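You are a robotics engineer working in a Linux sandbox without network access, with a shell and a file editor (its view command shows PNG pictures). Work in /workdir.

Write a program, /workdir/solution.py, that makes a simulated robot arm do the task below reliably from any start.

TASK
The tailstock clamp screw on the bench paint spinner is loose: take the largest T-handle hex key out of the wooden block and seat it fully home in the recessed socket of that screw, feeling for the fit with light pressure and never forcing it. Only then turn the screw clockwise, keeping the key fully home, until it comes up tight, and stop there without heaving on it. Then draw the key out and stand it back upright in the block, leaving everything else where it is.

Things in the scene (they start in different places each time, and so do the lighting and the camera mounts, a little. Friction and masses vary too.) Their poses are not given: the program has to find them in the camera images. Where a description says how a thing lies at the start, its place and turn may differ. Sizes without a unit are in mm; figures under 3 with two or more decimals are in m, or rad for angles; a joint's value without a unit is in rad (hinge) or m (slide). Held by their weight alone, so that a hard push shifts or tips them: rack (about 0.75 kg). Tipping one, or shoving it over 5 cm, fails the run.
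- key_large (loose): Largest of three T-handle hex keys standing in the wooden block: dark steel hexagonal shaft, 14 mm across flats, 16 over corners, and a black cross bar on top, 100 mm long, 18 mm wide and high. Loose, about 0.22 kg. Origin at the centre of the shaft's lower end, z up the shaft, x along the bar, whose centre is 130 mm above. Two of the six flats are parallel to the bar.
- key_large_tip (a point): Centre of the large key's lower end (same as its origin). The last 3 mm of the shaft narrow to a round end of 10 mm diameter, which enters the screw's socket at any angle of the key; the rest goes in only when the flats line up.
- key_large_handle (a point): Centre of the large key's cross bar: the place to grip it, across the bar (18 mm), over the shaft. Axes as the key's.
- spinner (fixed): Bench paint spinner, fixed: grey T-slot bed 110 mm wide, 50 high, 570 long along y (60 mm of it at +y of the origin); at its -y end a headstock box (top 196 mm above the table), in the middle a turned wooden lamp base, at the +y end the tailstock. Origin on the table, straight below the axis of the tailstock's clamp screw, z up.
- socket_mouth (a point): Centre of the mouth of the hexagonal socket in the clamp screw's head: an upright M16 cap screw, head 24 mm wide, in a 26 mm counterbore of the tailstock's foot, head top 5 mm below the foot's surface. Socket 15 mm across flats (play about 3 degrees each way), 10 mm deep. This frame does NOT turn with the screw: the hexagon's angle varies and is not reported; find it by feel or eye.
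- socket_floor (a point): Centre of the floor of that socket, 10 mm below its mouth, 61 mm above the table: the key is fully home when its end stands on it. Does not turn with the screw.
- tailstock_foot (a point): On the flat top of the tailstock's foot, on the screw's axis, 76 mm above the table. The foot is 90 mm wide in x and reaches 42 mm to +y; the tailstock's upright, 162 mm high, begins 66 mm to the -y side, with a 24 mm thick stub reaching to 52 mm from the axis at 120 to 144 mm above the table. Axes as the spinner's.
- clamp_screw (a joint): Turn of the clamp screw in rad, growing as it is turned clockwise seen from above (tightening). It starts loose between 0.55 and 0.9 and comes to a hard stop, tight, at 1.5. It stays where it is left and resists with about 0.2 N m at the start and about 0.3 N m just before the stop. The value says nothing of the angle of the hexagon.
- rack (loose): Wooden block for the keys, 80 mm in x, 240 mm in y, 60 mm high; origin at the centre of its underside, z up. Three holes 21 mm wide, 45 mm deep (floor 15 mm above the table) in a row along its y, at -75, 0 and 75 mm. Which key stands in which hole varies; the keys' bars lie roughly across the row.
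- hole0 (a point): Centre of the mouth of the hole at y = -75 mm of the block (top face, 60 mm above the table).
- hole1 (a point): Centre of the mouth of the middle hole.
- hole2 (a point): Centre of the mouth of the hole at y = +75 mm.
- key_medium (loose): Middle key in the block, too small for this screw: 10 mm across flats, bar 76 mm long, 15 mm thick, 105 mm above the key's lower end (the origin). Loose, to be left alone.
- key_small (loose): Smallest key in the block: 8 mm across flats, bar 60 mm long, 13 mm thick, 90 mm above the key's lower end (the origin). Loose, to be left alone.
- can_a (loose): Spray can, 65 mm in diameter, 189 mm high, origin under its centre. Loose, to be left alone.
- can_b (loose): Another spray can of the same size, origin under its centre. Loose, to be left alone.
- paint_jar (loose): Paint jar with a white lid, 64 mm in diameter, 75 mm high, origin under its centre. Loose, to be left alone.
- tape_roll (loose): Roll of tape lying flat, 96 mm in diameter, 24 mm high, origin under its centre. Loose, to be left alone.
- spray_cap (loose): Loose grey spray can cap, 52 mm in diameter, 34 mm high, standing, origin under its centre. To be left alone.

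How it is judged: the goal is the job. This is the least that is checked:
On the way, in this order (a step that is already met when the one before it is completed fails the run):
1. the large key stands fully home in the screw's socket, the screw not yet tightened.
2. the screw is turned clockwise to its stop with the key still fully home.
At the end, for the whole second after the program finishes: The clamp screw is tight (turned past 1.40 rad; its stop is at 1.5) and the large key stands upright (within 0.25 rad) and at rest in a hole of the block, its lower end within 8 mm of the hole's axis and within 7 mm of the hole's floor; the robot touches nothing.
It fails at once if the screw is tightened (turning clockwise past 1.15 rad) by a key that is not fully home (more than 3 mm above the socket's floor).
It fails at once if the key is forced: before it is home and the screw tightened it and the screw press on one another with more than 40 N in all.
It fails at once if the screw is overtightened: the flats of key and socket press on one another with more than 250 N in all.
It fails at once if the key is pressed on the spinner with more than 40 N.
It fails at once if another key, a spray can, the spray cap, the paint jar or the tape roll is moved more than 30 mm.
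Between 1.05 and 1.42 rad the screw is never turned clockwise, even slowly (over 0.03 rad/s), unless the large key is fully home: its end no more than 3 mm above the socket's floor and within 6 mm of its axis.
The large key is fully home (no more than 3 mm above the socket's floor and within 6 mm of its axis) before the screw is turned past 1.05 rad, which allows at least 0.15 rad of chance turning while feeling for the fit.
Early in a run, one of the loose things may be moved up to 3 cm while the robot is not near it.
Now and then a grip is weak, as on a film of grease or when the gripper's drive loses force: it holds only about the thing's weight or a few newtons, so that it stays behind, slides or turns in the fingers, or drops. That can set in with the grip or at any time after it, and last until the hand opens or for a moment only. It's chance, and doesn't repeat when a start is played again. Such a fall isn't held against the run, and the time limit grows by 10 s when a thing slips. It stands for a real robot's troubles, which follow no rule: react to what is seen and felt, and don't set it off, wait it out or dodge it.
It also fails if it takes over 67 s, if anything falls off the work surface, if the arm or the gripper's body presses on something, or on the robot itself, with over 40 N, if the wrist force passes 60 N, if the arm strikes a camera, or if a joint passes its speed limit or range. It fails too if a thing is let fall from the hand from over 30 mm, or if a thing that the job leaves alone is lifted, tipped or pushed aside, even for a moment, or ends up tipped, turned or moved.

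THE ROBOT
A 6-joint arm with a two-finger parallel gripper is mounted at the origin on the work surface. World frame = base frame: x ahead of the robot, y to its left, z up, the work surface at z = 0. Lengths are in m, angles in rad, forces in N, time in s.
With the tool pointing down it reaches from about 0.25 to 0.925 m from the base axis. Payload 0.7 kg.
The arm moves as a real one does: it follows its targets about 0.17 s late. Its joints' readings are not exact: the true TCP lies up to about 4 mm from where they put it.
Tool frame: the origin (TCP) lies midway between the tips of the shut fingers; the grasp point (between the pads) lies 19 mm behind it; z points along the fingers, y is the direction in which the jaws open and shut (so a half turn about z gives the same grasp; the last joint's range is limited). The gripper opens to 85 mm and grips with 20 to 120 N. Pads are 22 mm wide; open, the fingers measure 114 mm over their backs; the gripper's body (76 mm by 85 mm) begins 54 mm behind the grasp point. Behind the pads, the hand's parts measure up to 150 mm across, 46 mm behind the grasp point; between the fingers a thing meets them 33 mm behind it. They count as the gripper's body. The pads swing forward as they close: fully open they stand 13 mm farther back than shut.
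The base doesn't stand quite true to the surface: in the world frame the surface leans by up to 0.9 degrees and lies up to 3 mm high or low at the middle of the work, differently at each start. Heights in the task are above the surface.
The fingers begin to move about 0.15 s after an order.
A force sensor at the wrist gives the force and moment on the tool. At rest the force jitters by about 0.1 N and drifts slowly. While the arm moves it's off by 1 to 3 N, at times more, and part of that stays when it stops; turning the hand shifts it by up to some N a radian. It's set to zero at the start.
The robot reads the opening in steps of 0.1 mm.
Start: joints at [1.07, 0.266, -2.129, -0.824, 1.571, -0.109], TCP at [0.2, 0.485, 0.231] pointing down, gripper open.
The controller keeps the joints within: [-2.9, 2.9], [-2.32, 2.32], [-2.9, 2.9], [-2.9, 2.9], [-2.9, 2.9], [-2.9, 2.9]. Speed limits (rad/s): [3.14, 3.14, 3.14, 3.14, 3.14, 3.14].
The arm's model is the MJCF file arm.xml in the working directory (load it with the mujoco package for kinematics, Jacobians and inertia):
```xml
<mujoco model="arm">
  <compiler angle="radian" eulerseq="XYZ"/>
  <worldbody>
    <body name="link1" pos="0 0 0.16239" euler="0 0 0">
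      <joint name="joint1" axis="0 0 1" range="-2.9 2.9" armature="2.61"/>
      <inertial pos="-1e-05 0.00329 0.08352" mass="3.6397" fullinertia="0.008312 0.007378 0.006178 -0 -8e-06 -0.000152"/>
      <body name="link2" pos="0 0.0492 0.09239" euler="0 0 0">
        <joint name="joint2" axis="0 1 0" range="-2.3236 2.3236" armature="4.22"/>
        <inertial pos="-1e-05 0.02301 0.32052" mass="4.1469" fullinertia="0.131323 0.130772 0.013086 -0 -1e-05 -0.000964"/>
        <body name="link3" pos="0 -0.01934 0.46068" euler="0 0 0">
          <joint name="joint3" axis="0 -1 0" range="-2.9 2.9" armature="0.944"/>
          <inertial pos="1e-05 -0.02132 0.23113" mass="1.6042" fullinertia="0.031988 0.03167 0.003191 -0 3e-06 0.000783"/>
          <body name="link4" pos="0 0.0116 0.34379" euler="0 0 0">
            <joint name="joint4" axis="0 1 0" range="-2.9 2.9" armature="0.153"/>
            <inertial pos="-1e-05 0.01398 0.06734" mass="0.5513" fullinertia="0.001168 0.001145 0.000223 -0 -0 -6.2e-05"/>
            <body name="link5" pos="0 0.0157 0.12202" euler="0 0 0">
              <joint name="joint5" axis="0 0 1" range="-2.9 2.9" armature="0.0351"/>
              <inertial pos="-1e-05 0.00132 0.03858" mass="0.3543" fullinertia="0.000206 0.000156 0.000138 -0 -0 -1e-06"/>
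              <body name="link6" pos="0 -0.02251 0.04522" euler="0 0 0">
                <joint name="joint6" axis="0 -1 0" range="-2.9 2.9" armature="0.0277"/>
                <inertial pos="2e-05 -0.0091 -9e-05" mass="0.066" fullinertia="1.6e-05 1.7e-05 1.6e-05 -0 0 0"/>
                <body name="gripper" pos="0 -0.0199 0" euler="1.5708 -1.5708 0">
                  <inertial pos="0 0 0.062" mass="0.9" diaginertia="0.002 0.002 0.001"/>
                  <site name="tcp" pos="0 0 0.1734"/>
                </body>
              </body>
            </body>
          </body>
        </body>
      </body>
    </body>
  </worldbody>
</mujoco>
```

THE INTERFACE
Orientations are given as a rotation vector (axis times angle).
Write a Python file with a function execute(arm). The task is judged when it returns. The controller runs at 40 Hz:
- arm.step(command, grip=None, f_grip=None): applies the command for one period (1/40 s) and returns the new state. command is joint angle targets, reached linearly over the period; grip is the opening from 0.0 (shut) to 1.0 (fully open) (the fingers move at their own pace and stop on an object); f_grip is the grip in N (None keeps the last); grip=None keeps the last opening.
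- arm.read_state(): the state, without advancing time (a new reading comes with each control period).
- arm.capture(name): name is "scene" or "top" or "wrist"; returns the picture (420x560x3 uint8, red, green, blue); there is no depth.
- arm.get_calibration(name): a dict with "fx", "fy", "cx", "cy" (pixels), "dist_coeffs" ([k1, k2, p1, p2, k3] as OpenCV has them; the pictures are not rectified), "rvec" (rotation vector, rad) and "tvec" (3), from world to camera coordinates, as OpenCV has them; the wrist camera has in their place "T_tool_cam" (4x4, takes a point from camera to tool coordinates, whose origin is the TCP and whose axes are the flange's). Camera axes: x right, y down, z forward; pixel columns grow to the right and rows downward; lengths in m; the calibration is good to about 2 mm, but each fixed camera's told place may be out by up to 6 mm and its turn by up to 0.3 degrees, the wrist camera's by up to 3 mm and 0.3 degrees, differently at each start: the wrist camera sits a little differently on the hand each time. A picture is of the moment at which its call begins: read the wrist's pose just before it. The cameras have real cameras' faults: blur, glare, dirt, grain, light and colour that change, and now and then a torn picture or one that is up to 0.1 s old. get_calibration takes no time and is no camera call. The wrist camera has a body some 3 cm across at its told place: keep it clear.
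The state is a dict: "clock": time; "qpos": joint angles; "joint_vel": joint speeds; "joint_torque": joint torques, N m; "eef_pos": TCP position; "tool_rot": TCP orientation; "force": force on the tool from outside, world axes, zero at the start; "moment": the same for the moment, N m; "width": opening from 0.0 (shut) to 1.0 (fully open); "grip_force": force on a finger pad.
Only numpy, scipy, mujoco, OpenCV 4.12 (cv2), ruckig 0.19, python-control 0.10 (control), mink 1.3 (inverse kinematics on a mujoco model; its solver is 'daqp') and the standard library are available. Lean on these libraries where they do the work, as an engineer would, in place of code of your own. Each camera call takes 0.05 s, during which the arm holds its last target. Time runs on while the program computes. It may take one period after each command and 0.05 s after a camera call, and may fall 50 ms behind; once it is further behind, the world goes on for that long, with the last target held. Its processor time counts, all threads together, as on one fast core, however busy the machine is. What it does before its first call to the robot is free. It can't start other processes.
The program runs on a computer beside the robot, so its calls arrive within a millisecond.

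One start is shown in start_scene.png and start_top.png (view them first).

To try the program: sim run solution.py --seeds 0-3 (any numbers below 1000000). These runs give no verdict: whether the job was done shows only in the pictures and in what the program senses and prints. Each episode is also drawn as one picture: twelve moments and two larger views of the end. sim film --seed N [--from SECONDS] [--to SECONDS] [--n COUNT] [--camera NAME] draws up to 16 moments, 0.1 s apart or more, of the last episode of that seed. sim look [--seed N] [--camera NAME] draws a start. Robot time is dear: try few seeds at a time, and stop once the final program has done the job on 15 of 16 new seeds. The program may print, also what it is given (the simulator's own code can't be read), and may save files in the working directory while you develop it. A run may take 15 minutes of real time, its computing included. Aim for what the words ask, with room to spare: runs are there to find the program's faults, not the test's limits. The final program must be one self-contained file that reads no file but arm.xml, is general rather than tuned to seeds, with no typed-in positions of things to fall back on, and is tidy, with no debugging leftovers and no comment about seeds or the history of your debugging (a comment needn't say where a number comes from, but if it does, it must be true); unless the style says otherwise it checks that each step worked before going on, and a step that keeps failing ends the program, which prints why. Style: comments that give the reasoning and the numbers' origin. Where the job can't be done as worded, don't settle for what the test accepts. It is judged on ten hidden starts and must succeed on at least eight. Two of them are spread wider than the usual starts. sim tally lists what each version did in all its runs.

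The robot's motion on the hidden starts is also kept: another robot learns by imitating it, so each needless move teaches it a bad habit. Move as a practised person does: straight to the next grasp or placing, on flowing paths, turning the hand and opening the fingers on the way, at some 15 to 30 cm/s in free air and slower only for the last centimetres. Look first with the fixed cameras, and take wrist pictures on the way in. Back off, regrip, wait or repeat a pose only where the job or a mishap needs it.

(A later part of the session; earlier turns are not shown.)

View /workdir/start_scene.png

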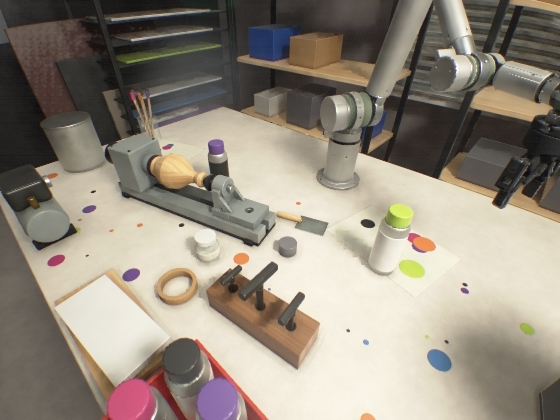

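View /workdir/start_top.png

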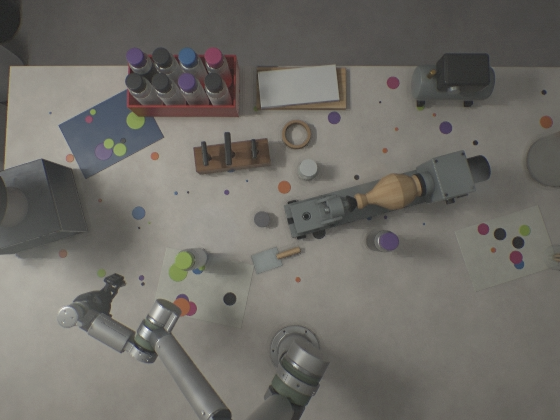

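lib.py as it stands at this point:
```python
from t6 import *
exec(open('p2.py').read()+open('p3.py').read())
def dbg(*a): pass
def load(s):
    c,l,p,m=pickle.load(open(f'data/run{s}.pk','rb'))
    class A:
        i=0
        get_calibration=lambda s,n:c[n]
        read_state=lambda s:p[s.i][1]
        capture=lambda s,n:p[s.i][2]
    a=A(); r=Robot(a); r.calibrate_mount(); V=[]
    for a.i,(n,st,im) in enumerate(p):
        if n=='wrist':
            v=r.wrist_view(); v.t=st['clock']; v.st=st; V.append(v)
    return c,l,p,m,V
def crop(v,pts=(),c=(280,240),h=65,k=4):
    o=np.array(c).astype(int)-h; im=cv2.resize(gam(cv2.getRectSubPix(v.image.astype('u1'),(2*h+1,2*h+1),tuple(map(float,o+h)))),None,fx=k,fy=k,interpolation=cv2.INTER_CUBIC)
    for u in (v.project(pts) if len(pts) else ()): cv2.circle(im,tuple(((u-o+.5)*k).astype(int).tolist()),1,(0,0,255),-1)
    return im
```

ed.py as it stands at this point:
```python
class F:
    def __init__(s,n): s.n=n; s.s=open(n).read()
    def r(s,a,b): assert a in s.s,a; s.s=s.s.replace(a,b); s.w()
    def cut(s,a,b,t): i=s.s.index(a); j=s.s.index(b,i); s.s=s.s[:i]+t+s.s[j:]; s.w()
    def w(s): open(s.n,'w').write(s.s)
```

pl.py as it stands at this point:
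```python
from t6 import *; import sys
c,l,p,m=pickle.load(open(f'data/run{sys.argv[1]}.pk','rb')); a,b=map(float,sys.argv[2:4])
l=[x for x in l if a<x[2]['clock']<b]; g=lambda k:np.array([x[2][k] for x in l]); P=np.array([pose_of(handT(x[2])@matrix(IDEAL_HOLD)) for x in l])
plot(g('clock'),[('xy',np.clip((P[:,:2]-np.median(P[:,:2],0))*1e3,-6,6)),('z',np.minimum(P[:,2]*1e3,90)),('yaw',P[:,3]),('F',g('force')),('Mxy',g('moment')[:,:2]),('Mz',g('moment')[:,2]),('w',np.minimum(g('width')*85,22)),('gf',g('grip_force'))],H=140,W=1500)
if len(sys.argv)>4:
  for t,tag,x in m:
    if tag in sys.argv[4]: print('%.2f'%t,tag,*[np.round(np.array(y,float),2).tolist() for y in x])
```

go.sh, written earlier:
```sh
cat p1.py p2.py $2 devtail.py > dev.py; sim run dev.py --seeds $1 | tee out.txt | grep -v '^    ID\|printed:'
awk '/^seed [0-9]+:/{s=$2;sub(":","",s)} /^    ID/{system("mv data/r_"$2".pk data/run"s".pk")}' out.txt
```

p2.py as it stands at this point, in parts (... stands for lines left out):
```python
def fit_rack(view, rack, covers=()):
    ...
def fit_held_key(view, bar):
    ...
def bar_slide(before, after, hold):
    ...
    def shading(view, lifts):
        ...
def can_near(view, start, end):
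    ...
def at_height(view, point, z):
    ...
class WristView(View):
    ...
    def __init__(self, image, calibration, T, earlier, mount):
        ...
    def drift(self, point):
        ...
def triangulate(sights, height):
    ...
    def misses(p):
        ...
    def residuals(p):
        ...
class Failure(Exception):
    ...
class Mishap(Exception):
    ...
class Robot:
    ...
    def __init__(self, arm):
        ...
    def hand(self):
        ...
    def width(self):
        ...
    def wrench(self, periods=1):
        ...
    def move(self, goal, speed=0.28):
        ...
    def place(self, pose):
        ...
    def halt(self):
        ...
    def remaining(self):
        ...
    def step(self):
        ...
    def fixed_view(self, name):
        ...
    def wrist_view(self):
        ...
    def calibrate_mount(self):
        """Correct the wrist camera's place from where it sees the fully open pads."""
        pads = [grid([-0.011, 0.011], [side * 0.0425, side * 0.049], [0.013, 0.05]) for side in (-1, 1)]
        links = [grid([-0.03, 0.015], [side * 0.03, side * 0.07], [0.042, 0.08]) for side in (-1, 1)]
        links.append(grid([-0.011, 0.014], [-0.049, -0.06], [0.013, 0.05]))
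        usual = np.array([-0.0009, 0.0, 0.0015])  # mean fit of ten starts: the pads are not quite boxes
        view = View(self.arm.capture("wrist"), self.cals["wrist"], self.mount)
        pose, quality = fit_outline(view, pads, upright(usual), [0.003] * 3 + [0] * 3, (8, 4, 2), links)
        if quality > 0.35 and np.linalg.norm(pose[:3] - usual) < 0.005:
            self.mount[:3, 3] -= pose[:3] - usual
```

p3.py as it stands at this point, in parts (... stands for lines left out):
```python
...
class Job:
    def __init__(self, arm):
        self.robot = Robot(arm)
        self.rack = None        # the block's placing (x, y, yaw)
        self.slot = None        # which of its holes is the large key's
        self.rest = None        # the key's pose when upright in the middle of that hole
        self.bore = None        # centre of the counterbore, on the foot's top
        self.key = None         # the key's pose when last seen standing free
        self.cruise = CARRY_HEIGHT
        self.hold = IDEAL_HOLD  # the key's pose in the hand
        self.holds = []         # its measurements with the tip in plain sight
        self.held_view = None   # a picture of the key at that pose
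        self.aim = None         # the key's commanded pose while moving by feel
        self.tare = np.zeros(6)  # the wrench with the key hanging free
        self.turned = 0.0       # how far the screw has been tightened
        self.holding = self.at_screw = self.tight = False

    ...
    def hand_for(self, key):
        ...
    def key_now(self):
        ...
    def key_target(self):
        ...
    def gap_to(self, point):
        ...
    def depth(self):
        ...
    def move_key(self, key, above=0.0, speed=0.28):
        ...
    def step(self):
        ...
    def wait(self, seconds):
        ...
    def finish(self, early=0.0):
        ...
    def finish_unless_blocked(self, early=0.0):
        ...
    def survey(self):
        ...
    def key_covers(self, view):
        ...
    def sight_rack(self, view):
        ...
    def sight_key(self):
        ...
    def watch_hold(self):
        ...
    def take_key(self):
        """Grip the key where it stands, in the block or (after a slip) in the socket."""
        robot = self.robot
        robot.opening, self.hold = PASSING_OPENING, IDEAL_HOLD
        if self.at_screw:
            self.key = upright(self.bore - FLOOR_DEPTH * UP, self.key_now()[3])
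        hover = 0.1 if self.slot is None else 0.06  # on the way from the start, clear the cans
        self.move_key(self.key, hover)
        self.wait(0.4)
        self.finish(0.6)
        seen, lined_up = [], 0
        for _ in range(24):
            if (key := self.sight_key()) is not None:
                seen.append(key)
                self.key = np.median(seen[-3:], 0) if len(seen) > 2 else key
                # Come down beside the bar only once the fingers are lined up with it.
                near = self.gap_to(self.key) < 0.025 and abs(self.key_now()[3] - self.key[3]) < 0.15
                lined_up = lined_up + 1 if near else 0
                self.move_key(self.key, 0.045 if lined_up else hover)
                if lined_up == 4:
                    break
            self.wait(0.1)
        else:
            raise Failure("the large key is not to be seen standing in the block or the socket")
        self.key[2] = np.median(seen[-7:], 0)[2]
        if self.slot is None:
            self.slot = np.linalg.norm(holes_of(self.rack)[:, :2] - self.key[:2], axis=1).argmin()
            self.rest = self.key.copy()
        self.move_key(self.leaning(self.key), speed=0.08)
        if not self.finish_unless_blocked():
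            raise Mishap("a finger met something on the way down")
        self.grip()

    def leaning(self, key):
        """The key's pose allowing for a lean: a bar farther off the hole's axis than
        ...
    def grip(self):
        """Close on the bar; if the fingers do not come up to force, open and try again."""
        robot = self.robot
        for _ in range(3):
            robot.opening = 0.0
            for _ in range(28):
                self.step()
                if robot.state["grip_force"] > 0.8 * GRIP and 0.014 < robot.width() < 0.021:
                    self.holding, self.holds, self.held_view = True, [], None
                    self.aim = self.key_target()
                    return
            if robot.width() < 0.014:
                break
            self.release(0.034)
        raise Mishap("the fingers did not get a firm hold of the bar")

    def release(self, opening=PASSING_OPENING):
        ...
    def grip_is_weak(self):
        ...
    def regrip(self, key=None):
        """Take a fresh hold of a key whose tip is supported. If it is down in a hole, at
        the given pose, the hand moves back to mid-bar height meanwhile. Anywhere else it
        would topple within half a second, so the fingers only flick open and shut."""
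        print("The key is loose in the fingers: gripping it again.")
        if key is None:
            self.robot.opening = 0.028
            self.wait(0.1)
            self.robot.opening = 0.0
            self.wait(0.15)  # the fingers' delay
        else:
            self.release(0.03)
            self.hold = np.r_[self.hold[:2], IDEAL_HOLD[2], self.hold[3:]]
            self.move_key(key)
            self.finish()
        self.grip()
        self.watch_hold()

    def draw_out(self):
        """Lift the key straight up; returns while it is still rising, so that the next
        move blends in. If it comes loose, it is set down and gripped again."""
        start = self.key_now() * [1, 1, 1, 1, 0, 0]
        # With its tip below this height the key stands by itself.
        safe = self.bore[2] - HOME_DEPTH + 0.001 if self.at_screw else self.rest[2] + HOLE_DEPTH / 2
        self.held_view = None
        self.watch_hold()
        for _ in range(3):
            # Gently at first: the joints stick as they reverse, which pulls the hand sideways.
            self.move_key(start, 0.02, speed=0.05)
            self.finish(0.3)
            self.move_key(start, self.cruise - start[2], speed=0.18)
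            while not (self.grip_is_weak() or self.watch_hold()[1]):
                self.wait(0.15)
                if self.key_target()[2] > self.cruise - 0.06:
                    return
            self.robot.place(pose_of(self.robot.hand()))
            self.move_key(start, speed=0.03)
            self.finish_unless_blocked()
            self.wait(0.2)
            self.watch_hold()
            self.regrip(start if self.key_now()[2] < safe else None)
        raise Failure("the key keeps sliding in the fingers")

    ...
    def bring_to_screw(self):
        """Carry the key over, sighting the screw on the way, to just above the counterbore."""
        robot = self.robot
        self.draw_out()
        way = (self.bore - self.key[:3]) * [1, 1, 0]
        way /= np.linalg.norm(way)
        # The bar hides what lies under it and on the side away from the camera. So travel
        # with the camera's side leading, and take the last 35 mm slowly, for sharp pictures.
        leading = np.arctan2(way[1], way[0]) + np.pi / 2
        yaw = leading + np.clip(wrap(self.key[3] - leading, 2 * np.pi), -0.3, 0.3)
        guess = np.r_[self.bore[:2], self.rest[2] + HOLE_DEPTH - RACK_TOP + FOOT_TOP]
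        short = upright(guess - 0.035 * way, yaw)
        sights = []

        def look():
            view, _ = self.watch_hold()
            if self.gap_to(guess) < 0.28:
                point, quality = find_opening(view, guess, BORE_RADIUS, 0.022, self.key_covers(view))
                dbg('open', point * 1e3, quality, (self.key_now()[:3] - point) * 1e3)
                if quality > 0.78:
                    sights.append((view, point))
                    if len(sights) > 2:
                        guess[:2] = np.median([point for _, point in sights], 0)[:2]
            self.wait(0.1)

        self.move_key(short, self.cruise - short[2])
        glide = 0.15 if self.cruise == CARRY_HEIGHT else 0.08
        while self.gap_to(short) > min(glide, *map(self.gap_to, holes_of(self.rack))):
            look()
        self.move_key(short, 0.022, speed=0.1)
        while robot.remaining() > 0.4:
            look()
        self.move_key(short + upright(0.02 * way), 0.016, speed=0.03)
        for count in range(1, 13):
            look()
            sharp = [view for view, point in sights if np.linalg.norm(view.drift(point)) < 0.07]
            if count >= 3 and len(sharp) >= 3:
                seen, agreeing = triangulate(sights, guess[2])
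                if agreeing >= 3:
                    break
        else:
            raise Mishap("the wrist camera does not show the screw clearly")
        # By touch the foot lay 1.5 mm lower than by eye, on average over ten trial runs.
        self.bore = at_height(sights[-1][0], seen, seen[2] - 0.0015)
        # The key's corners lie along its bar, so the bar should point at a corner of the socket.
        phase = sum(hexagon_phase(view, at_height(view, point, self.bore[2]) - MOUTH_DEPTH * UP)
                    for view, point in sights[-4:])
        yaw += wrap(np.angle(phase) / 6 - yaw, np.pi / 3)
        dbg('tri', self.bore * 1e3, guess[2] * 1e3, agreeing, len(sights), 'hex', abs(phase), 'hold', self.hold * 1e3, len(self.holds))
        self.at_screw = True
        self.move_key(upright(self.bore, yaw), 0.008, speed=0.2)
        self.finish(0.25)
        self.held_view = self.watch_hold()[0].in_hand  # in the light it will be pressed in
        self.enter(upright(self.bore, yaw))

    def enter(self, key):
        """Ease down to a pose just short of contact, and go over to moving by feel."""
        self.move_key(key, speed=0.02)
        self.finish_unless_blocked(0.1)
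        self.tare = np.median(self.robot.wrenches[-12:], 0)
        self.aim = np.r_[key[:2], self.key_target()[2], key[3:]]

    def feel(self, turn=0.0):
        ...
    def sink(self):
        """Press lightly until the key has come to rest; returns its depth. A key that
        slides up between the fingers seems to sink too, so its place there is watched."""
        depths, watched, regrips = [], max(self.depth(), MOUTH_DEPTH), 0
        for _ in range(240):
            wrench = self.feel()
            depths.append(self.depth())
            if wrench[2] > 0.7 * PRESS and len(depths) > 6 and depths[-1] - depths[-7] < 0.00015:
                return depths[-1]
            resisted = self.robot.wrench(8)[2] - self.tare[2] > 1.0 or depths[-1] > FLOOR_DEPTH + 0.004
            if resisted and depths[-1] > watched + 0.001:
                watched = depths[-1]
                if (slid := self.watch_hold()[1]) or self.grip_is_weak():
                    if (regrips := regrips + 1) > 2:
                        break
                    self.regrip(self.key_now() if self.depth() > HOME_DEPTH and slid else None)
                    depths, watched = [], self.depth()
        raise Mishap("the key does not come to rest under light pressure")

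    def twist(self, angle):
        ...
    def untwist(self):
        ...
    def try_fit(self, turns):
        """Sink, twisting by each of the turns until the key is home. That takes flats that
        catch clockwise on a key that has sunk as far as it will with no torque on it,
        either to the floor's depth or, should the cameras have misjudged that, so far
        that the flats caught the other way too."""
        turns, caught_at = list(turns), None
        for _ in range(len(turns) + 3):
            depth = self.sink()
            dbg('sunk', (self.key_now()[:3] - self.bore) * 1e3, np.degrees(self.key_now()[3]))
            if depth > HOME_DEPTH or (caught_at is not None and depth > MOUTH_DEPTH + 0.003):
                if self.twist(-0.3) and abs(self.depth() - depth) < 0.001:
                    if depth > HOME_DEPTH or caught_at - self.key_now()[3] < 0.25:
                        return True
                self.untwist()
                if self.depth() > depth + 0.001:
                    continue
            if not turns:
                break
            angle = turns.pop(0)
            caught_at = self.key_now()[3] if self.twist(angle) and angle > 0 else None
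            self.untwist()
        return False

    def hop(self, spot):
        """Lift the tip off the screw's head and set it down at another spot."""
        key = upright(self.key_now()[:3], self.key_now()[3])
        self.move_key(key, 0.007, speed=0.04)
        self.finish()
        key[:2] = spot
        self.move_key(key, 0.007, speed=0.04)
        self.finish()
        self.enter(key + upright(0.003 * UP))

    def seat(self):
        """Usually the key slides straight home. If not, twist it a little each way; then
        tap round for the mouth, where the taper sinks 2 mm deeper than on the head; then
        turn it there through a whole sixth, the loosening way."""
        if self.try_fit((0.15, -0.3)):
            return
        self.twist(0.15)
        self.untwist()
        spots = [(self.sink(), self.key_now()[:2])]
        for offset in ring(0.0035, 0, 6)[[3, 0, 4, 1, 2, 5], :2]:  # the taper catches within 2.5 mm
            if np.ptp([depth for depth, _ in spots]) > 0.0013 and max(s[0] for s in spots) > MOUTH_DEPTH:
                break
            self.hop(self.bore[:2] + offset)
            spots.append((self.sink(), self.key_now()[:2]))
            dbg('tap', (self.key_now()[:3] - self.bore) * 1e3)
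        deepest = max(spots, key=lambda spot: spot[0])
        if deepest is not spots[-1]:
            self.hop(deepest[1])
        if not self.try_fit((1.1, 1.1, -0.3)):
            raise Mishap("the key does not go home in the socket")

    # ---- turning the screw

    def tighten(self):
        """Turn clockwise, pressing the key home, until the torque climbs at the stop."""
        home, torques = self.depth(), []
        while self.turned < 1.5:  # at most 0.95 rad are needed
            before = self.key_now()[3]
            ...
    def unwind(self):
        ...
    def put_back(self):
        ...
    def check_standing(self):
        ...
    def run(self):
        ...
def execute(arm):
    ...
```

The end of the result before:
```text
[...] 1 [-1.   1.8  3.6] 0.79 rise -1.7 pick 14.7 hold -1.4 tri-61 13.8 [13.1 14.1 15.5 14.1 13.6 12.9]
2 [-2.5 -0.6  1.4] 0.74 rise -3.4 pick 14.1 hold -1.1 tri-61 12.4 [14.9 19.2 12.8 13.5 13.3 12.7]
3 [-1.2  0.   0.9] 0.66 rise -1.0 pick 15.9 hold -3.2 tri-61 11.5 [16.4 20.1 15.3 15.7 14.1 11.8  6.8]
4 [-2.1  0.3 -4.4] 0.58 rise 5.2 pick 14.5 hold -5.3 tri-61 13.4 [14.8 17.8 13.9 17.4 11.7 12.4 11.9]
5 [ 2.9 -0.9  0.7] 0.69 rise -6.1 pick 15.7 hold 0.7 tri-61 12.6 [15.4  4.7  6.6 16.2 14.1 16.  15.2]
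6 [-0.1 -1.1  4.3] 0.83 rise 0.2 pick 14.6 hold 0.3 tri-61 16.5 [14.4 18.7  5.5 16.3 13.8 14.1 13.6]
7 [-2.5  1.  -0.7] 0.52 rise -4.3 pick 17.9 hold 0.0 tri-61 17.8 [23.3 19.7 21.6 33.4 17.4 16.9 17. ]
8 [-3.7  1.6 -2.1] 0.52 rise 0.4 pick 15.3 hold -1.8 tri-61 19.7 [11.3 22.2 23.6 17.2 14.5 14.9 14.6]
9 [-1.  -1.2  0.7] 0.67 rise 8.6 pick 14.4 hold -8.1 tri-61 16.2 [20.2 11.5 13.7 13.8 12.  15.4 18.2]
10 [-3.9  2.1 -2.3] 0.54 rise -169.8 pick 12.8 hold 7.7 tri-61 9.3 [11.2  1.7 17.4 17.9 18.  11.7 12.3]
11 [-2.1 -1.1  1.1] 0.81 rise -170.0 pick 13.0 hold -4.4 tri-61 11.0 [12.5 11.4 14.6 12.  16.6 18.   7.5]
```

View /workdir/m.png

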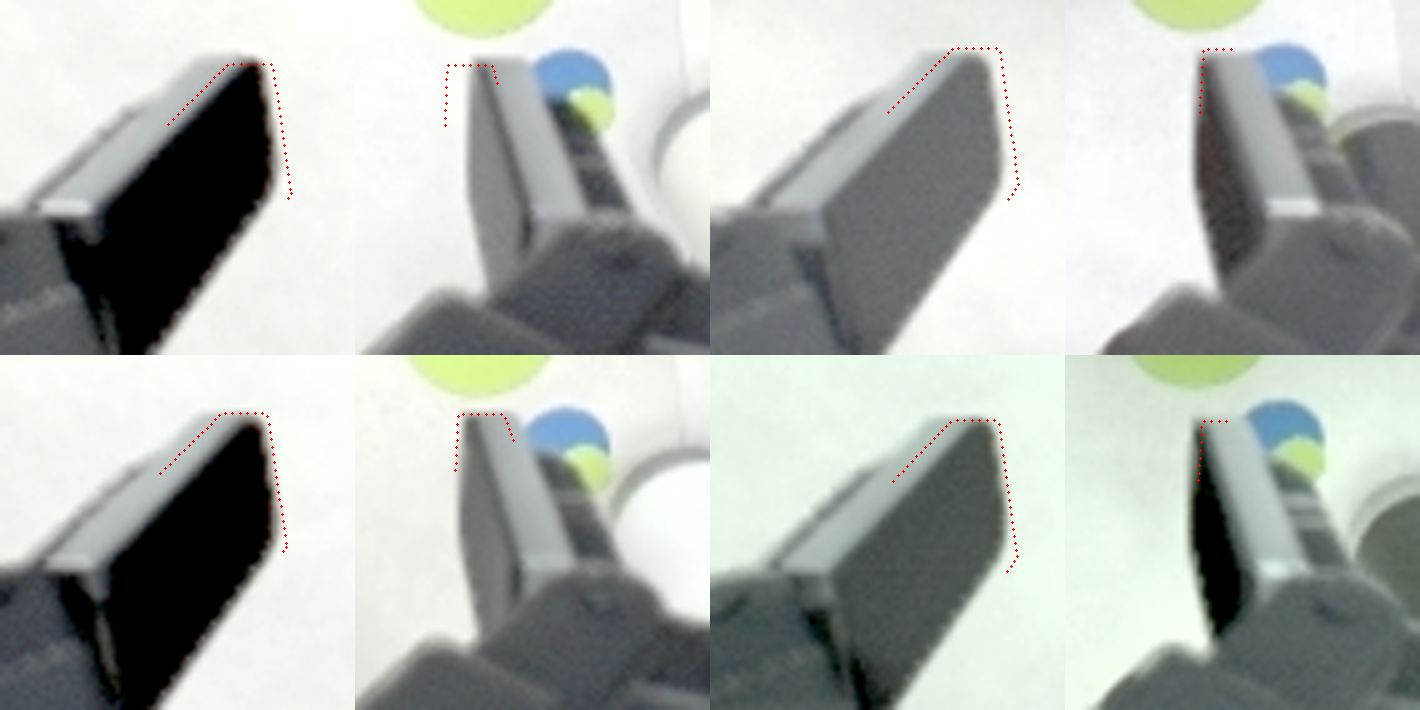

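```bash
cd /workdir; cat > t13.py <<'E'
from lib import *; import itertools
np.set_printoptions(precision=1); Vs=[]
for s in range(12):
    c,l,p,m=pickle.load(open(f'data/run{s}.pk','rb')); Vs.append(View(p[0][2],c['wrist'],TOOL_TO_HAND@c['wrist']['T_tool_cam']))
links=[grid([-.03,.016],[-.035,-.07],[.049,.08]),grid([-.03,.016],[.035,.07],[.049,.08]),grid([-.011,.013],[.0495,.06],[.013,.05])]
R=[]
def run(yi,yo,xh,zt):
    pads=[grid([-xh,xh],[s*yi,s*yo],[zt,.05]) for s in (-1,1)]
    o=[fit_outline(v,pads,np.zeros(6),[.003]*3+[0]*3,(8,4,2,1.5),links) for v in Vs]; return pads,np.array([x[0][:3]*1e3 for x in o]),np.array([x[1] for x in o])
for a in itertools.product((.0425,.043,.0435),(.05,.051,.052),(.0105,.011),(.013,.014,.015)):
    _,P,q=run(*a); R.append((q.mean(),a,P.mean(0),P.std(0)))
R.sort(key=lambda r:-r[0])
for r in R[:12]: print('%.2f'%r[0],*r[1:])
pads,P,q=run(*R[0][1]); print(np.c_[P,q*10]); I=[]
for v,p in list(zip(Vs,P))[8:]:
    T=matrix(upright(p/1e3)); I+=[crop(v,apply(T,outline(v,T,pads,links)[0]),x,35,5) for x in ((178,275),(330,275))]
mont(I,4)
E
python t13.py
```

View /workdir/m.png

```text
0.79 (0.043, 0.051, 0.0105, 0.015) [-1.7  0.2 -2.5] [1.2 1.1 1.3]
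0.78 (0.0435, 0.051, 0.0105, 0.015) [-2.4  0.3 -3.7] [1.2 1.1 1.2]
0.78 (0.0425, 0.05, 0.011, 0.015) [-1.2  0.1 -1.8] [1.2 1.1 1.1]
0.78 (0.043, 0.05, 0.0105, 0.013) [-1.8  0.2 -0.7] [1.1 1.1 1.4]
0.78 (0.0435, 0.051, 0.0105, 0.013) [-2.5  0.4 -1.8] [1.2 1.1 1.2]
0.78 (0.043, 0.051, 0.0105, 0.014) [-1.7  0.2 -1.6] [1.2 1.1 1.3]
0.78 (0.0425, 0.05, 0.0105, 0.015) [-0.9 -0.  -1.3] [1.2 1.1 1.2]
0.78 (0.0425, 0.05, 0.011, 0.014) [-1.2  0.2 -1. ] [1.2 1.1 1.1]
0.78 (0.0435, 0.051, 0.0105, 0.014) [-2.4  0.3 -2.7] [1.2 1.1 1.2]
0.78 (0.0435, 0.051, 0.011, 0.015) [-2.6  0.5 -4.1] [1.2 1.1 1.1]
0.78 (0.043, 0.05, 0.0105, 0.015) [-1.6  0.2 -2.4] [1.2 1.1 1.2]
0.78 (0.0425, 0.05, 0.0105, 0.014) [-0.9 -0.  -0.4] [1.2 1.1 1.2]
[[-2.5 -0.9 -1.1  7.8]
 [-2.2  2.  -1.8  7.3]
 [-3.2 -0.3 -3.1  7.7]
 [-0.7  0.  -1.   7.8]
 [-0.8  0.1 -4.8  8.2]
 [ 1.  -0.6 -4.1  8. ]
 [-1.2 -0.8 -0.5  7.9]
 [-1.3  1.  -2.1  7.9]
 [-1.8  1.3 -2.4  8.1]
 [-1.1 -1.2 -1.9  7.8]
 [-2.8  2.  -3.6  7.9]
 [-3.3 -0.8 -3.5  7.8]]
```

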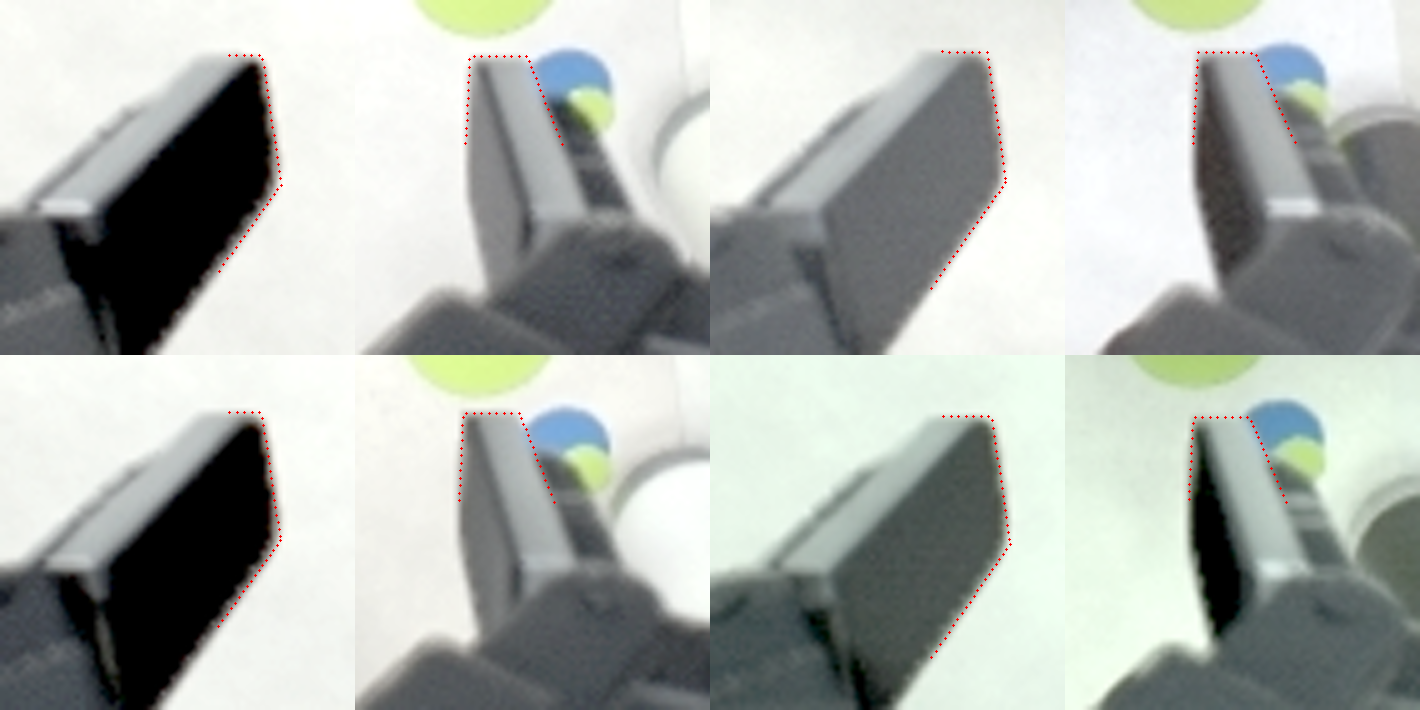

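```bash
cd /workdir; python - <<'E'
from ed import F
f=F('p2.py')
f.s=f.s[:f.s.index("        pads = [grid")]+'''        # The pads' thickness and the links that hide them are read off wrist pictures.
        pads = [grid([-0.011, 0.011], [side * 0.0425, side * 0.05], [0.013, 0.05]) for side in (-1, 1)]
        links = [grid([-0.03, 0.016], [side * 0.035, side * 0.07], [0.049, 0.08]) for side in (-1, 1)]
        links.append(grid([-0.011, 0.013], [0.0495, 0.06], [0.013, 0.05]))
        for _ in range(3):
            pose, quality = fit_outline(self.wrist_view().in_hand, pads, np.zeros(6),
                                        [0.003] * 3 + [0] * 3, (8, 4, 2, 1.5), links)
            if quality > 0.6 and abs(pose).max() < 0.005:
                self.mount = np.linalg.inv(matrix(pose)) @ self.mount
                return
        print("The pads do not show clearly: keeping the wrist camera's told place.")


'''; f.w()
f=F('p3.py')
f.r("if depth > HOME_DEPTH or (caught_at is not None and depth > MOUTH_DEPTH + 0.003):","if depth > HOME_DEPTH or caught_at is not None:")
f.r('''self.key_now()[3] < 0.25:
''','''self.key_now()[3] < 0.25:
                        self.bore[2] += FLOOR_DEPTH - depth  # now known by touch
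''')
f.r('''        if key is None:
            self.robot.opening = 0.028''','''        if key is None:
            self.robot.opening = 0.028''')
f.r('''            self.move_key(key)
            self.finish()
''','''            self.held_view = None
            self.move_key(key)
            self.finish()
''')
f.r("self.holding, self.holds, self.held_view = True, [], None","self.holding, self.holds = True, []")
f.r("wrenches[-12:]","wrenches[-20:]")
f.cut("        depths, watched, regrips =","        raise Mishap(\"the key does not come",'''        depths, watched, regrips = [], self.depth(), 0
        for _ in range(240):
            pressed = self.feel()[2] > 0.7 * PRESS
            depths.append(self.depth())
            weak = self.grip_is_weak()
            if pressed and not weak and len(depths) > 6 and depths[-1] - depths[-7] < 0.00015:
                return depths[-1]
            supported = self.robot.wrench(8)[2] - self.tare[2] > 1.2  # half the key's weight
            if supported and (weak or depths[-1] > watched + 0.001):
                watched = depths[-1]
                if (slid := self.watch_hold()[1]) or weak:
                    if (regrips := regrips + 1) > 2:
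                        break
                    self.regrip(self.key_now() if self.depth() > FLOOR_DEPTH - 0.001 and slid else None)
                    depths, watched = [], self.depth()
            if self.depth() > FLOOR_DEPTH + 0.014:
                break
''')
E
cat > t14.py <<'E'
import lib; from lib import *
np.set_printoptions(precision=1); R=[]; import sys
for s in (sys.argv[1:] or (0,1,2,3,4,5,6,7,8,10)):
    c,l,p,m,V=load(s); L=[x[2] for x in l if x[2]['grip_force']>50]; H=[x for x in L if x['moment'][2]>.2]; tr=[x for x in m if x[1]=='tri'][0]; g=tr[2][0]/1e3; z0=L[0]['eef_pos'][2]-.111
    zh=H[0]['eef_pos'][2] if H else .0715+.111-.015
    S=[];Hs=[]
    for v in V:
        gap=np.linalg.norm(v.hand[:2,3]-g[:2])
        if v.t<tr[0] and gap<.28 and v.st['grip_force']>50:
            o,q=find_opening(v,g,.013,.01,[apply(v.hand@matrix(IDEAL_HOLD),x) for x in (BAR,SHAFT)])
            if q>.78: S.append((v,o))
            h,q,cl=fit_held_key(v.in_hand,.019*UP)
            if gap>.06: Hs.append((q,h))
    h=np.median([x[1] for x in sorted(Hs,key=lambda f:-f[0])[:3]],0); o,n=triangulate(S,z0+.061)
    r=np.array([z0+.061-(zh-.111),z0+.061-(zh+h[2]),o[2]-(zh-.111),o[2]-(zh+h[2])])*1e3-15; R.append(r); print(s,r,h[:3]*1e3,(apply(handT(H[0]),h[:3])-o)[:2]*1e3 if H else '')
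print(np.mean(R,0),np.std(R,0))
E
python t14.py
```

```text
0 [ 2.3  2.  -0.1 -0.4] [   2.8    0.7 -110.8] [-1.8 -0.1]
1 [1.7 2.8 2.  3.1] [  -0.9   -0.6 -112.1] [ 0.2 -0.8]
2 [3.5 3.8 3.6 3.9] [  -0.8    1.3 -111.3] [ 0.2 -1. ]
3 [ 1.   5.3 -1.3  3.1] [   1.     0.8 -115.3] [-2.6  0.3]
4 [-5.2 -1.2 -5.3 -1.4] [  -1.1    0.3 -114.9] [ 2.  -0.5]
The pads do not show clearly: keeping the wrist camera's told place.
5 [6.1 9.4 4.3 7.6] [   2.6   -0.2 -114.3] [-1.4 -2.2]
6 [-0.2 -0.1  1.1  1.2] [   0.5   -0.1 -111.1] [ 1.2 -0.7]
7 [4.2 5.  3.1 3.9] [   1.8    1.2 -111.8] [ 1.6 -0.9]
8 [-0.5  3.   0.   3.6] [  -1.4   -0.2 -114.6] [-1.8 -0.7]
10 [ 2.3  1.1  1.1 -0.1] [   1.5   -0.2 -109.8] 
[1.5 3.1 0.9 2.5] [2.9 2.9 2.6 2.5]
```

```bash
cd /workdir; sed -i '/^for a in itertools/,$d' t13.py; echo 'pads,P,q=run(.0425,.05,.011,.013); print(np.c_[P,q*10]); pads,P,q=run(.0425,.05,.0105,.0135); print(np.c_[P,q*10],P.mean(0))' >> t13.py; python t13.py
```

```text
[[-2.2 -0.8  1.1  7.8]
 [-1.7  2.   0.6  7.1]
 [-2.9 -0.2 -0.8  7.8]
 [-0.5  0.1  1.1  7.6]
 [-0.1  0.1 -1.9  8. ]
 [-2.6  3.  -8.3  7.3]
 [-0.8 -0.8  1.9  8.1]
 [-0.8  0.9  0.5  7.9]
 [-1.4  1.2  0.2  8.2]
 [-0.9 -1.1  0.2  7.8]
 [-2.3  2.  -1.   7.9]
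 [-3.  -0.8 -1.   7.8]]
[[-1.9 -1.   1.3  7.6]
 [-1.5  1.9  0.7  7. ]
 [-2.6 -0.5 -0.7  7.6]
 [-0.1 -0.2  1.4  7.7]
 [ 0.1 -0.1 -1.9  8. ]
 [ 1.8 -0.8 -1.3  8. ]
 [-0.5 -0.9  2.   8.1]
 [-0.5  0.8  0.7  7.9]
 [-1.1  1.1  0.3  8.1]
 [-0.4 -1.3  0.6  7.8]
 [-2.   1.8 -0.9  8.1]
 [-2.7 -1.  -1.1  7.7]] [-0.9 -0.   0.1]
```

```bash
cd /workdir; python - <<'E'
from ed import F
f=F('p2.py')
f.cut("            pose, quality = fit_outline(self.wrist_view()","                self.mount = np",'''            # Several starts, as the fit can catch on the line between a pad's side and its face.
            view = self.wrist_view().in_hand
            fits = [fit_outline(view, pads, upright(start), [0.003] * 3 + [0] * 3, (5, 3, 1.5), links)
                    for start in ring(0.002, 0, 4)]
            pose, quality = max(fits, key=lambda fit: fit[1] - 30 * np.linalg.norm(fit[0]))
            if quality > 0.6 and abs(pose).max() < 0.005:
''')
f=F('p3.py')
f.r("lay 1.5 mm lower","lay about 2 mm lower"); f.r("seen[2] - 0.0015","seen[2] - 0.002")
E
python -c "
from lib import *
for s in range(12): c,l,p,m,V=load(s); print(((TOOL_TO_HAND@c['wrist']['T_tool_cam'])[:3,3]-V[1].in_hand.eye)*1e3)"; sh go.sh 10-11 inj_weak.py
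```

```text
[-2.19 -0.84  1.13]
[-1.75  2.06  0.55]
[-2.87 -0.26 -0.7 ]
[-0.47  0.05  1.12]
[-0.04  0.05 -1.81]
[ 1.57 -0.64 -1.19]
[-0.81 -0.78  1.92]
[-0.83  0.94  0.44]
[-1.26  1.21  0.36]
[-0.92 -1.07  0.09]
[-2.29  1.98 -1.01]
[-3.04 -0.77 -1.26]
seed 10: stopped at 59.73 s: the program stopped with an error, or used up its computing time (59.73 s)
  peaks (forces smoothed over 0.04 s; joint_speed as a share of its limit): {'wrist_N': 20.0, 'joint_speed': 0.44}
    Traceback (most recent call last):
      File "/workdir/dev.py", line 1196, in execute
        pickle.dump((cal,_A.log,_A.pics,_A.msgs),open(f'data/r_{i}.pk','wb'))
        ~~~~~~~~~~~^^^^^^^^^^^^^^^^^^^^^^^^^^^^^^^^^^^^^^^^^^^^^^^^^^^^^^^^^^
    OSError: [Errno 27] File too large
    0.15 survey 2.15 0.69 [0.58, 0.29, 0.03] [0.58, 0.36, -0.17] [0.63, -0.19, 0.08] 0.15
    2.58 off -0.35 -0.85 12.76
    3.80 INJECT lift
    The key is loose in the fingers: gripping it again.
    9.22 tri [638.52, -188.58, 70.84] 73.76 10.0 10.0 hex 0.14 hold [-2.06, -0.15, -110.48, -0.54, 19.05, -0.86] 5.0
    10.47 INJECT press
    10.88 SLIDE -6.0
    The key is loose in the fingers: gripping it again.
    11.45 sunk [0.72, -0.42, -7.56] -35.94
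    12.22 twist 0.15 0.15 0.0 8.16
    12.43 sunk [0.55, -0.77, -8.35] -26.74
    12.80 twist -0.3 -0.06 0.0 10.39
    13.12 sunk [0.14, -0.52, -10.92] -30.48
    13.88 twist 0.15 0.15 0.0 10.77
    15.88 tap [-1.6, -0.68, -7.64]
    17.95 sunk [2.99, -2.13, -7.68] -22.8
    22.50 twist 1.1 1.1 0.0 7.55
    22.68 sunk [7.01, -0.5, -7.54] 41.09
    27.30 twist 1.1 1.11 0.0 7.38
    27.48 sunk [5.9, -3.26, -7.37] 105.18
    28.82 twist -0.3 -0.3 0.0 7.38
    29.00 sunk [6.38, -2.85, -7.37] 87.65
    Mishap: the key does not go home in the socket
    29.00 INJECT draw
    30.02 SLIDE -4.0
    The key is loose in the fingers: gripping it again.
    30.43 SLIDE -5.0
    36.50 down [0.49, 0.22, -0.13] [-0.64, 0.49] [-0.81, 2.1, -116.1, 0.48, -2.03, 14.58]
    37.75 off 1.85 0.18 11.32
    43.12 tri [638.47, -188.62, 70.57] 73.76 11.0 11.0 hex 0.16 hold [-1.3, 0.35, -109.04, -0.42, 17.52, 2.96] 6.0
    46.65 sunk [0.96, -0.41, -14.36] -35.74
    47.33 twist -0.3 -0.13 1.0 14.4
    48.02 INJECT turn
    The key is loose in the fingers: gripping it again.
    50.23 sunk [2.62, -2.69, -16.29] -65.8
    50.55 twist -0.3 -0.04 1.0 16.3
    52.62 tight 0.85 0.26 [1.68, -2.58, -15.06]
    58.30 down [0.4, 0.48, 3.66] [-2.97, 0.31] [-1.59, -0.25, -107.22, 0.85, 34.07, -1.81]
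    59.73 stands [3.07, -0.14, 2.36]
    Done: the screw is tight and the key stands in the block.
    peak Mz 0.49
seed 11: ran (15.7 s)
  peaks (forces smoothed over 0.04 s; joint_speed as a share of its limit): {'wrist_N': 6.79, 'joint_speed': 0.22}
    0.15 survey 1.79 0.71 [0.41, 0.34, 0.09] [0.41, 0.35, 0.2] [0.43, -0.17, 0.08] 0.15
    2.02 off -4.28 1.82 13.0
    3.20 INJECT lift
    The key is loose in the fingers: gripping it again.
    8.50 tri [434.06, -172.67, 72.39] 74.0 9.0 9.0 hex 0.07 hold [-2.1, -0.9, -117.16, 0.35, 2.97, -6.67] 7.0
    9.60 INJECT press
    10.00 SLIDE -5.0
    The key is loose in the fingers: gripping it again.
    Mishap: the key slipped out of the fingers
    Stopped: the large key is not to be seen standing in the block or the socket
    peak Mz 0.02
seed 10 drawn, picture: /workdir/pics/film_34_10.png
seed 11 drawn, picture: /workdir/pics/film_34_11.png
2 run
```

```bash
cd /workdir; sim film --seed 11 --from 9.8 --to 11.8 --n 6 --camera wrist | tee o; cp $(awk '{print $NF}' o) n.png;  python pl.py 11 3 50 sight | cut -c1-70 | head -14
```

View /workdir/n.png

```text
picture: /workdir/pics/part_2_11.png
1.12 sight [416.45, 348.27, 13.0, 205.24] 0.79 1.1
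1.27 sight [417.35, 346.91, 11.57, 203.81] 0.77 1.12
1.43 sight [417.69, 347.75, 15.88, 204.52] 0.88 1.12
1.57 sight [417.19, 347.97, 13.07, 187.42] 0.92 0.89
1.73 sight [420.99, 348.8, 18.48, 204.71] 0.9 1.2
1.88 sight [415.36, 348.1, 7.35, 202.87] 0.95 1.21
2.02 sight [415.2, 348.51, 8.02, 208.83] 0.99 1.21
10.85 sight [422.17, -185.05, 52.66, -27.1] 0.42 0.54
11.00 sight [423.09, -165.59, 59.6, -479.02] 0.14 0.52
11.15 sight [423.09, -162.66, 55.23, -496.11] 0.21 0.51
11.30 sight [417.01, -183.22, 55.28, -43.82] 0.31 0.54
11.45 sight [419.37, -182.59, 53.71, -41.72] 0.35 0.54
11.60 sight [419.45, -183.07, 55.28, -44.4] 0.35 0.54
11.75 sight [413.35, -165.57, 54.52, 675.58] 0.25 0.59
```

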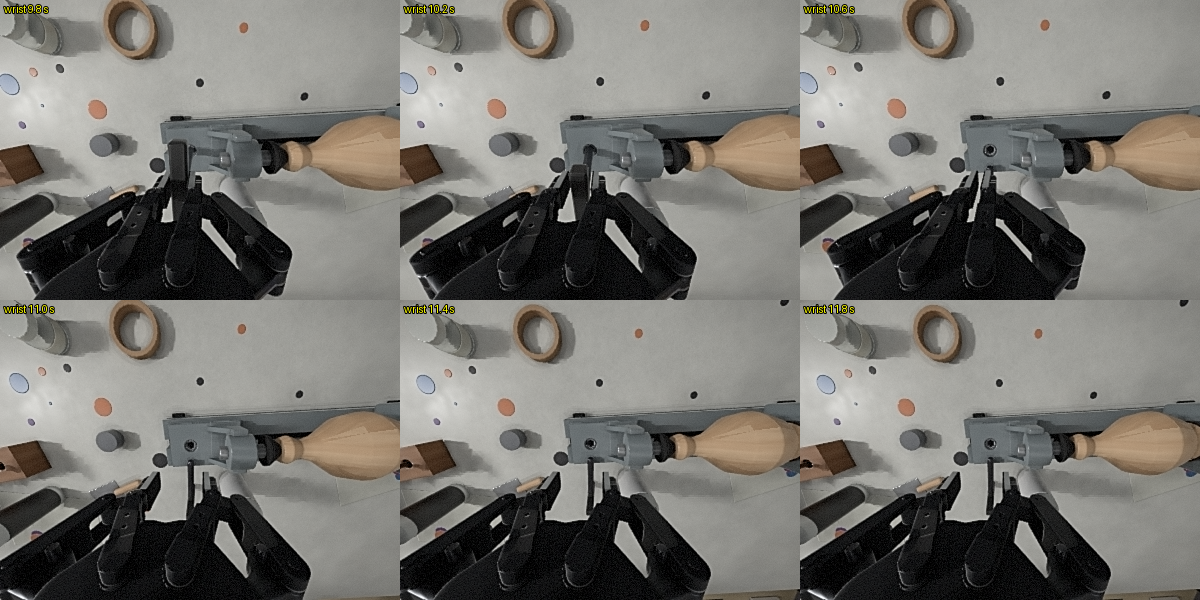

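```bash
cd /workdir; python - <<'E'
from ed import F
f=F('p3.py')
f.r("np.median(seen[-3:], 0) if","np.median(seen[-5:], 0) if")
f.cut("        depths, watched, regrips =","        raise Mishap(\"the key does not come",'''        depths, watched, loose = [], self.depth(), False
        for _ in range(320):
            pressed = self.feel()[2] > 0.7 * PRESS
            depths.append(self.depth())
            at_rest = pressed and len(depths) > 6 and abs(depths[-1] - depths[-7]) < 0.00015
            supported = self.robot.wrench(8)[2] - self.tare[2] > 1.2  # half the key's weight
            loose |= self.grip_is_weak()
            if supported and depths[-1] > watched + 0.001:
                if self.watch_hold()[1]:
                    loose, self.aim[2] = True, self.key_target()[2]
                watched = self.depth()
            if at_rest and not loose:
                return self.depth()
            # A bar that has slid down is first pushed back to the middle of the pads.
            if loose and supported and (at_rest or self.hold[2] > IDEAL_HOLD[2]):
                self.regrip(self.key_now() if self.depth() > HOME_DEPTH else None)
                depths, watched, loose = [], self.depth(), False
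            if self.depth() > FLOOR_DEPTH + 0.014:
                break
''')
f.r('''        self.grip()
        self.watch_hold()
''','''        self.grip()
        self.watch_hold()
        self.aim = self.key_target()
''')
f.cut("        turns, caught_at = list(turns)","    def hop",'''        turns, caught_at = list(turns), None
        for _ in range(len(turns) + 4):
            depth = self.sink()
            dbg('sunk', (self.key_now()[:3] - self.bore) * 1e3, np.degrees(self.key_now()[3]))
            if depth > HOME_DEPTH or caught_at is not None:
                caught = self.twist(-0.3) and abs(self.depth() - depth) < 0.001
                if caught and (depth > HOME_DEPTH or caught_at - self.key_now()[3] < 0.25):
                    self.bore[2] += FLOOR_DEPTH - depth  # now known by touch
                    return True
                self.untwist()
                if self.depth() > depth + 0.001:
                    continue
            if not turns:
                break
            angle, start = turns.pop(0), self.key_now()[3]
            caught = self.twist(angle)
            self.untwist()
            caught_at = self.key_now()[3] if caught and angle > 0 else None
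            left = angle - (self.key_now()[3] - start)
            if caught and angle < 0:
                turns.insert(0, 0.25)
            elif self.depth() > depth + 0.0015:  # it dropped: into the socket, or only into its mouth
                turns[:0] = [left, 0.25]
        return False

''')
f.r("def hop(self, spot):","def hop(self, spot, yaw):"); f.r("        key[:2] = spot\n","        key[:2], key[3] = spot, yaw + np.round((key[3] - yaw) / (np.pi / 3)) * np.pi / 3\n")
f.cut("        if self.try_fit((0.15, -0.3)):","    # ---- turning",'''        yaw = self.aim[3]
        if self.try_fit((0.15, -0.3)):
            return
        first = highest = self.depth()
        for offset in ring(0.0035, 0, 6)[[3, 5, 1, 4, 2, 0], :2]:  # the taper catches within 2.5 mm
            self.hop(self.bore[:2] + offset, yaw)
            depth = self.sink()
            dbg('tap', (self.key_now()[:3] - self.bore) * 1e3)
            highest = min(highest, depth)
            if depth > max(highest + 0.0015, first - 0.001):
                break
            if 0.0015 < first - depth < 0.004:  # the first spot was the mouth
                self.hop(self.bore[:2], yaw)
                break
        if not self.try_fit((1.15,)):
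            raise Mishap("the key does not go home in the socket")

''')
E
sed -i 's/_A.log,_A.pics,_A.msgs/_A.log,_A.pics[:85],_A.msgs/' devtail.py; sh go.sh 12-17
```

```text
seed 12: ran (21.62 s)
  peaks (forces smoothed over 0.04 s; joint_speed as a share of its limit): {'wrist_N': 11.08, 'joint_speed': 0.19}
    0.15 survey 1.91 0.76 [0.55, 0.31, -0.23] [0.53, 0.25, -0.25] [0.59, -0.16, 0.08] 0.15
    2.73 off -1.99 1.99 14.12
    7.47 tri [596.46, -166.37, 74.83] 75.12 9.0 9.0 hex 0.14 hold [0.67, 0.03, -113.34, -0.88, 3.71, 0.9] 7.0
    10.45 sunk [1.1, -0.46, -12.98] -8.17
    10.97 twist -0.3 -0.09 1.0 13.0
    13.05 tight 0.7 0.31 [0.95, -1.11, -15.03]
    18.90 down [0.18, 0.2, -1.48] [0.43, -0.25] [0.92, 0.42, -113.03, -1.16, 2.56, 3.5]
    20.32 stands [-1.03, 1.02, -1.85]
    Done: the screw is tight and the key stands in the block.
    peak Mz 0.53
seed 13: ran (56.12 s, 0.17 s of it while the program computed)
  peaks (forces smoothed over 0.04 s; joint_speed as a share of its limit): {'wrist_N': 13.44, 'joint_speed': 0.63}
    0.15 survey 2.08 0.58 [0.54, 0.21, -0.25] [0.52, 0.13, -0.23] [0.58, -0.16, 0.08] 0.15
    3.02 off -0.6 0.78 13.45
    7.33 tri [577.57, -161.56, 72.9] 74.45 9.0 9.0 hex 0.16 hold [-1.39, 0.27, -112.86, -0.34, 22.1, 2.54] 5.0
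    9.95 sunk [1.15, -0.39, -7.3] 14.83
    10.72 twist 0.15 0.15 0.0 7.25
    10.90 sunk [1.36, -0.78, -7.23] 24.09
    12.22 twist -0.3 -0.3 0.0 7.37
    12.40 sunk [1.79, -1.38, -7.4] 6.23
    15.05 tap [-2.07, -0.16, -7.15]
    17.00 tap [3.51, -3.65, -6.81]
    19.02 tap [3.25, 2.55, -6.83]
    21.10 tap [-0.25, -3.63, -6.84]
    23.23 tap [-0.46, 2.65, -7.07]
    25.20 tap [5.41, 0.39, -6.8]
    25.38 sunk [5.48, 0.36, -6.81] 14.92
    30.15 twist 1.15 1.15 0.0 6.9
    30.32 sunk [4.75, -1.73, -6.89] 81.44
    Mishap: the key does not go home in the socket
    35.62 down [0.26, 0.13, -1.06] [-1.06, -0.01] [-1.33, 0.34, -112.6, -0.82, 17.62, 3.31]
    36.88 off 2.04 1.26 11.33
    41.33 tri [577.59, -161.59, 73.0] 74.45 10.0 10.0 hex 0.19 hold [-0.6, -0.06, -110.13, -0.25, -4.74, -0.1] 5.0
    45.35 sunk [0.87, -0.23, -16.18] 13.13
    45.90 twist -0.3 -0.09 1.0 16.19
    48.00 tight 0.71 0.28 [0.69, -1.32, -15.01]
    53.25 down [0.22, 0.21, -0.09] [-2.25, -0.2] [-0.4, -0.06, -109.51, -0.02, -6.1, -0.04]
    54.70 stands [4.7, -0.77, 1.66]
    Done: the screw is tight and the key stands in the block.
    peak Mz 0.52
seed 14: ran (21.92 s, 0.12 s of it while the program computed)
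  peaks (forces smoothed over 0.04 s; joint_speed as a share of its limit): {'wrist_N': 11.35, 'joint_speed': 0.23}
    0.20 survey 2.13 0.76 [0.45, 0.19, 0.09] [0.46, 0.12, -0.07] [0.6, -0.21, 0.08] 0.15
    2.77 off -1.15 2.74 12.57
    7.22 tri [606.13, -216.09, 73.35] 73.57 8.0 9.0 hex 0.12 hold [0.36, 0.02, -112.07, -0.15, 5.84, 0.35] 6.0
    10.30 sunk [1.01, -0.68, -12.82] -7.91
    10.95 twist -0.3 -0.12 1.0 12.85
    13.75 tight 0.85 0.3 [0.55, -2.12, -15.03]
    19.12 down [0.39, 0.11, 0.01] [-0.7, 0.01] [0.42, 0.03, -111.58, -0.15, 4.78, 0.55]
    20.55 stands [-0.22, 0.78, -0.84]
    Done: the screw is tight and the key stands in the block.
    peak Mz 0.51
seed 15: ran (7.6 s)
  peaks (forces smoothed over 0.04 s; joint_speed as a share of its limit): {'wrist_N': 0.79, 'joint_speed': 0.24}
    0.15 survey 2.15 0.47 [0.49, -0.25, 0.04] [0.47, -0.16, 0.86] [0.5, 0.01, 0.08] 0.15
    Stopped: the large key is not to be seen standing in the block or the socket
    peak Mz 0.01
seed 16: ran (23.02 s, 0.1 s of it while the program computed)
  peaks (forces smoothed over 0.04 s; joint_speed as a share of its limit): {'wrist_N': 21.64, 'joint_speed': 0.21}
    0.15 survey 2.01 0.65 [0.51, 0.2, -0.21] [0.51, 0.21, -0.13] [0.42, -0.21, 0.08] 0.15
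    2.65 off -1.78 1.23 15.45
    7.40 tri [429.94, -210.16, 76.49] 76.45 8.0 9.0 hex 0.12 hold [-1.16, -0.16, -112.45, -0.46, 15.57, -0.67] 6.0
    10.53 sunk [1.25, -0.79, -12.87] -21.53
    11.05 twist -0.3 -0.09 1.0 12.9
    14.60 tight 1.0 0.32 [-1.1, -1.86, -15.03]
    20.25 down [0.22, 0.26, -0.44] [-0.36, -0.4] [-0.99, -0.16, -112.0, -0.31, 16.26, -0.75]
    21.68 stands [6.17, -0.14, 6.27]
    Done: the screw is tight and the key stands in the block.
    peak Mz 0.46
seed 17: ran (22.17 s)
  peaks (forces smoothed over 0.04 s; joint_speed as a share of its limit): {'wrist_N': 21.71, 'joint_speed': 0.2}
    0.15 survey 2.1 0.73 [0.54, 0.23, -0.25] [0.52, 0.15, -0.21] [0.44, -0.22, 0.08] 0.15
    2.92 off -1.27 -0.4 13.94
    7.53 tri [437.69, -237.83, 73.36] 74.94 9.0 10.0 hex 0.14 hold [0.49, 0.82, -110.49, -1.16, 12.66, 7.05] 7.0
    11.15 sunk [1.01, -0.61, -17.02] -0.91
    11.75 twist -0.3 -0.11 1.0 17.05
    14.15 tight 0.77 0.33 [0.36, -2.37, -15.13]
    19.45 down [0.45, -0.01, 1.5] [-0.92, 0.37] [0.57, 0.8, -110.02, -0.8, 12.75, 6.73]
    20.88 stands [1.33, -1.58, 0.03]
    Done: the screw is tight and the key stands in the block.
    peak Mz 0.56
seed 12 drawn, picture: /workdir/pics/film_40_12.png
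seed 13 drawn, picture: /workdir/pics/film_40_13.png
seed 14 drawn, picture: /workdir/pics/film_40_14.png
seed 15 drawn, picture: /workdir/pics/film_40_15.png
seed 16 drawn, picture: /workdir/pics/film_40_16.png
seed 17 drawn, picture: /workdir/pics/film_40_17.png
6 run
```

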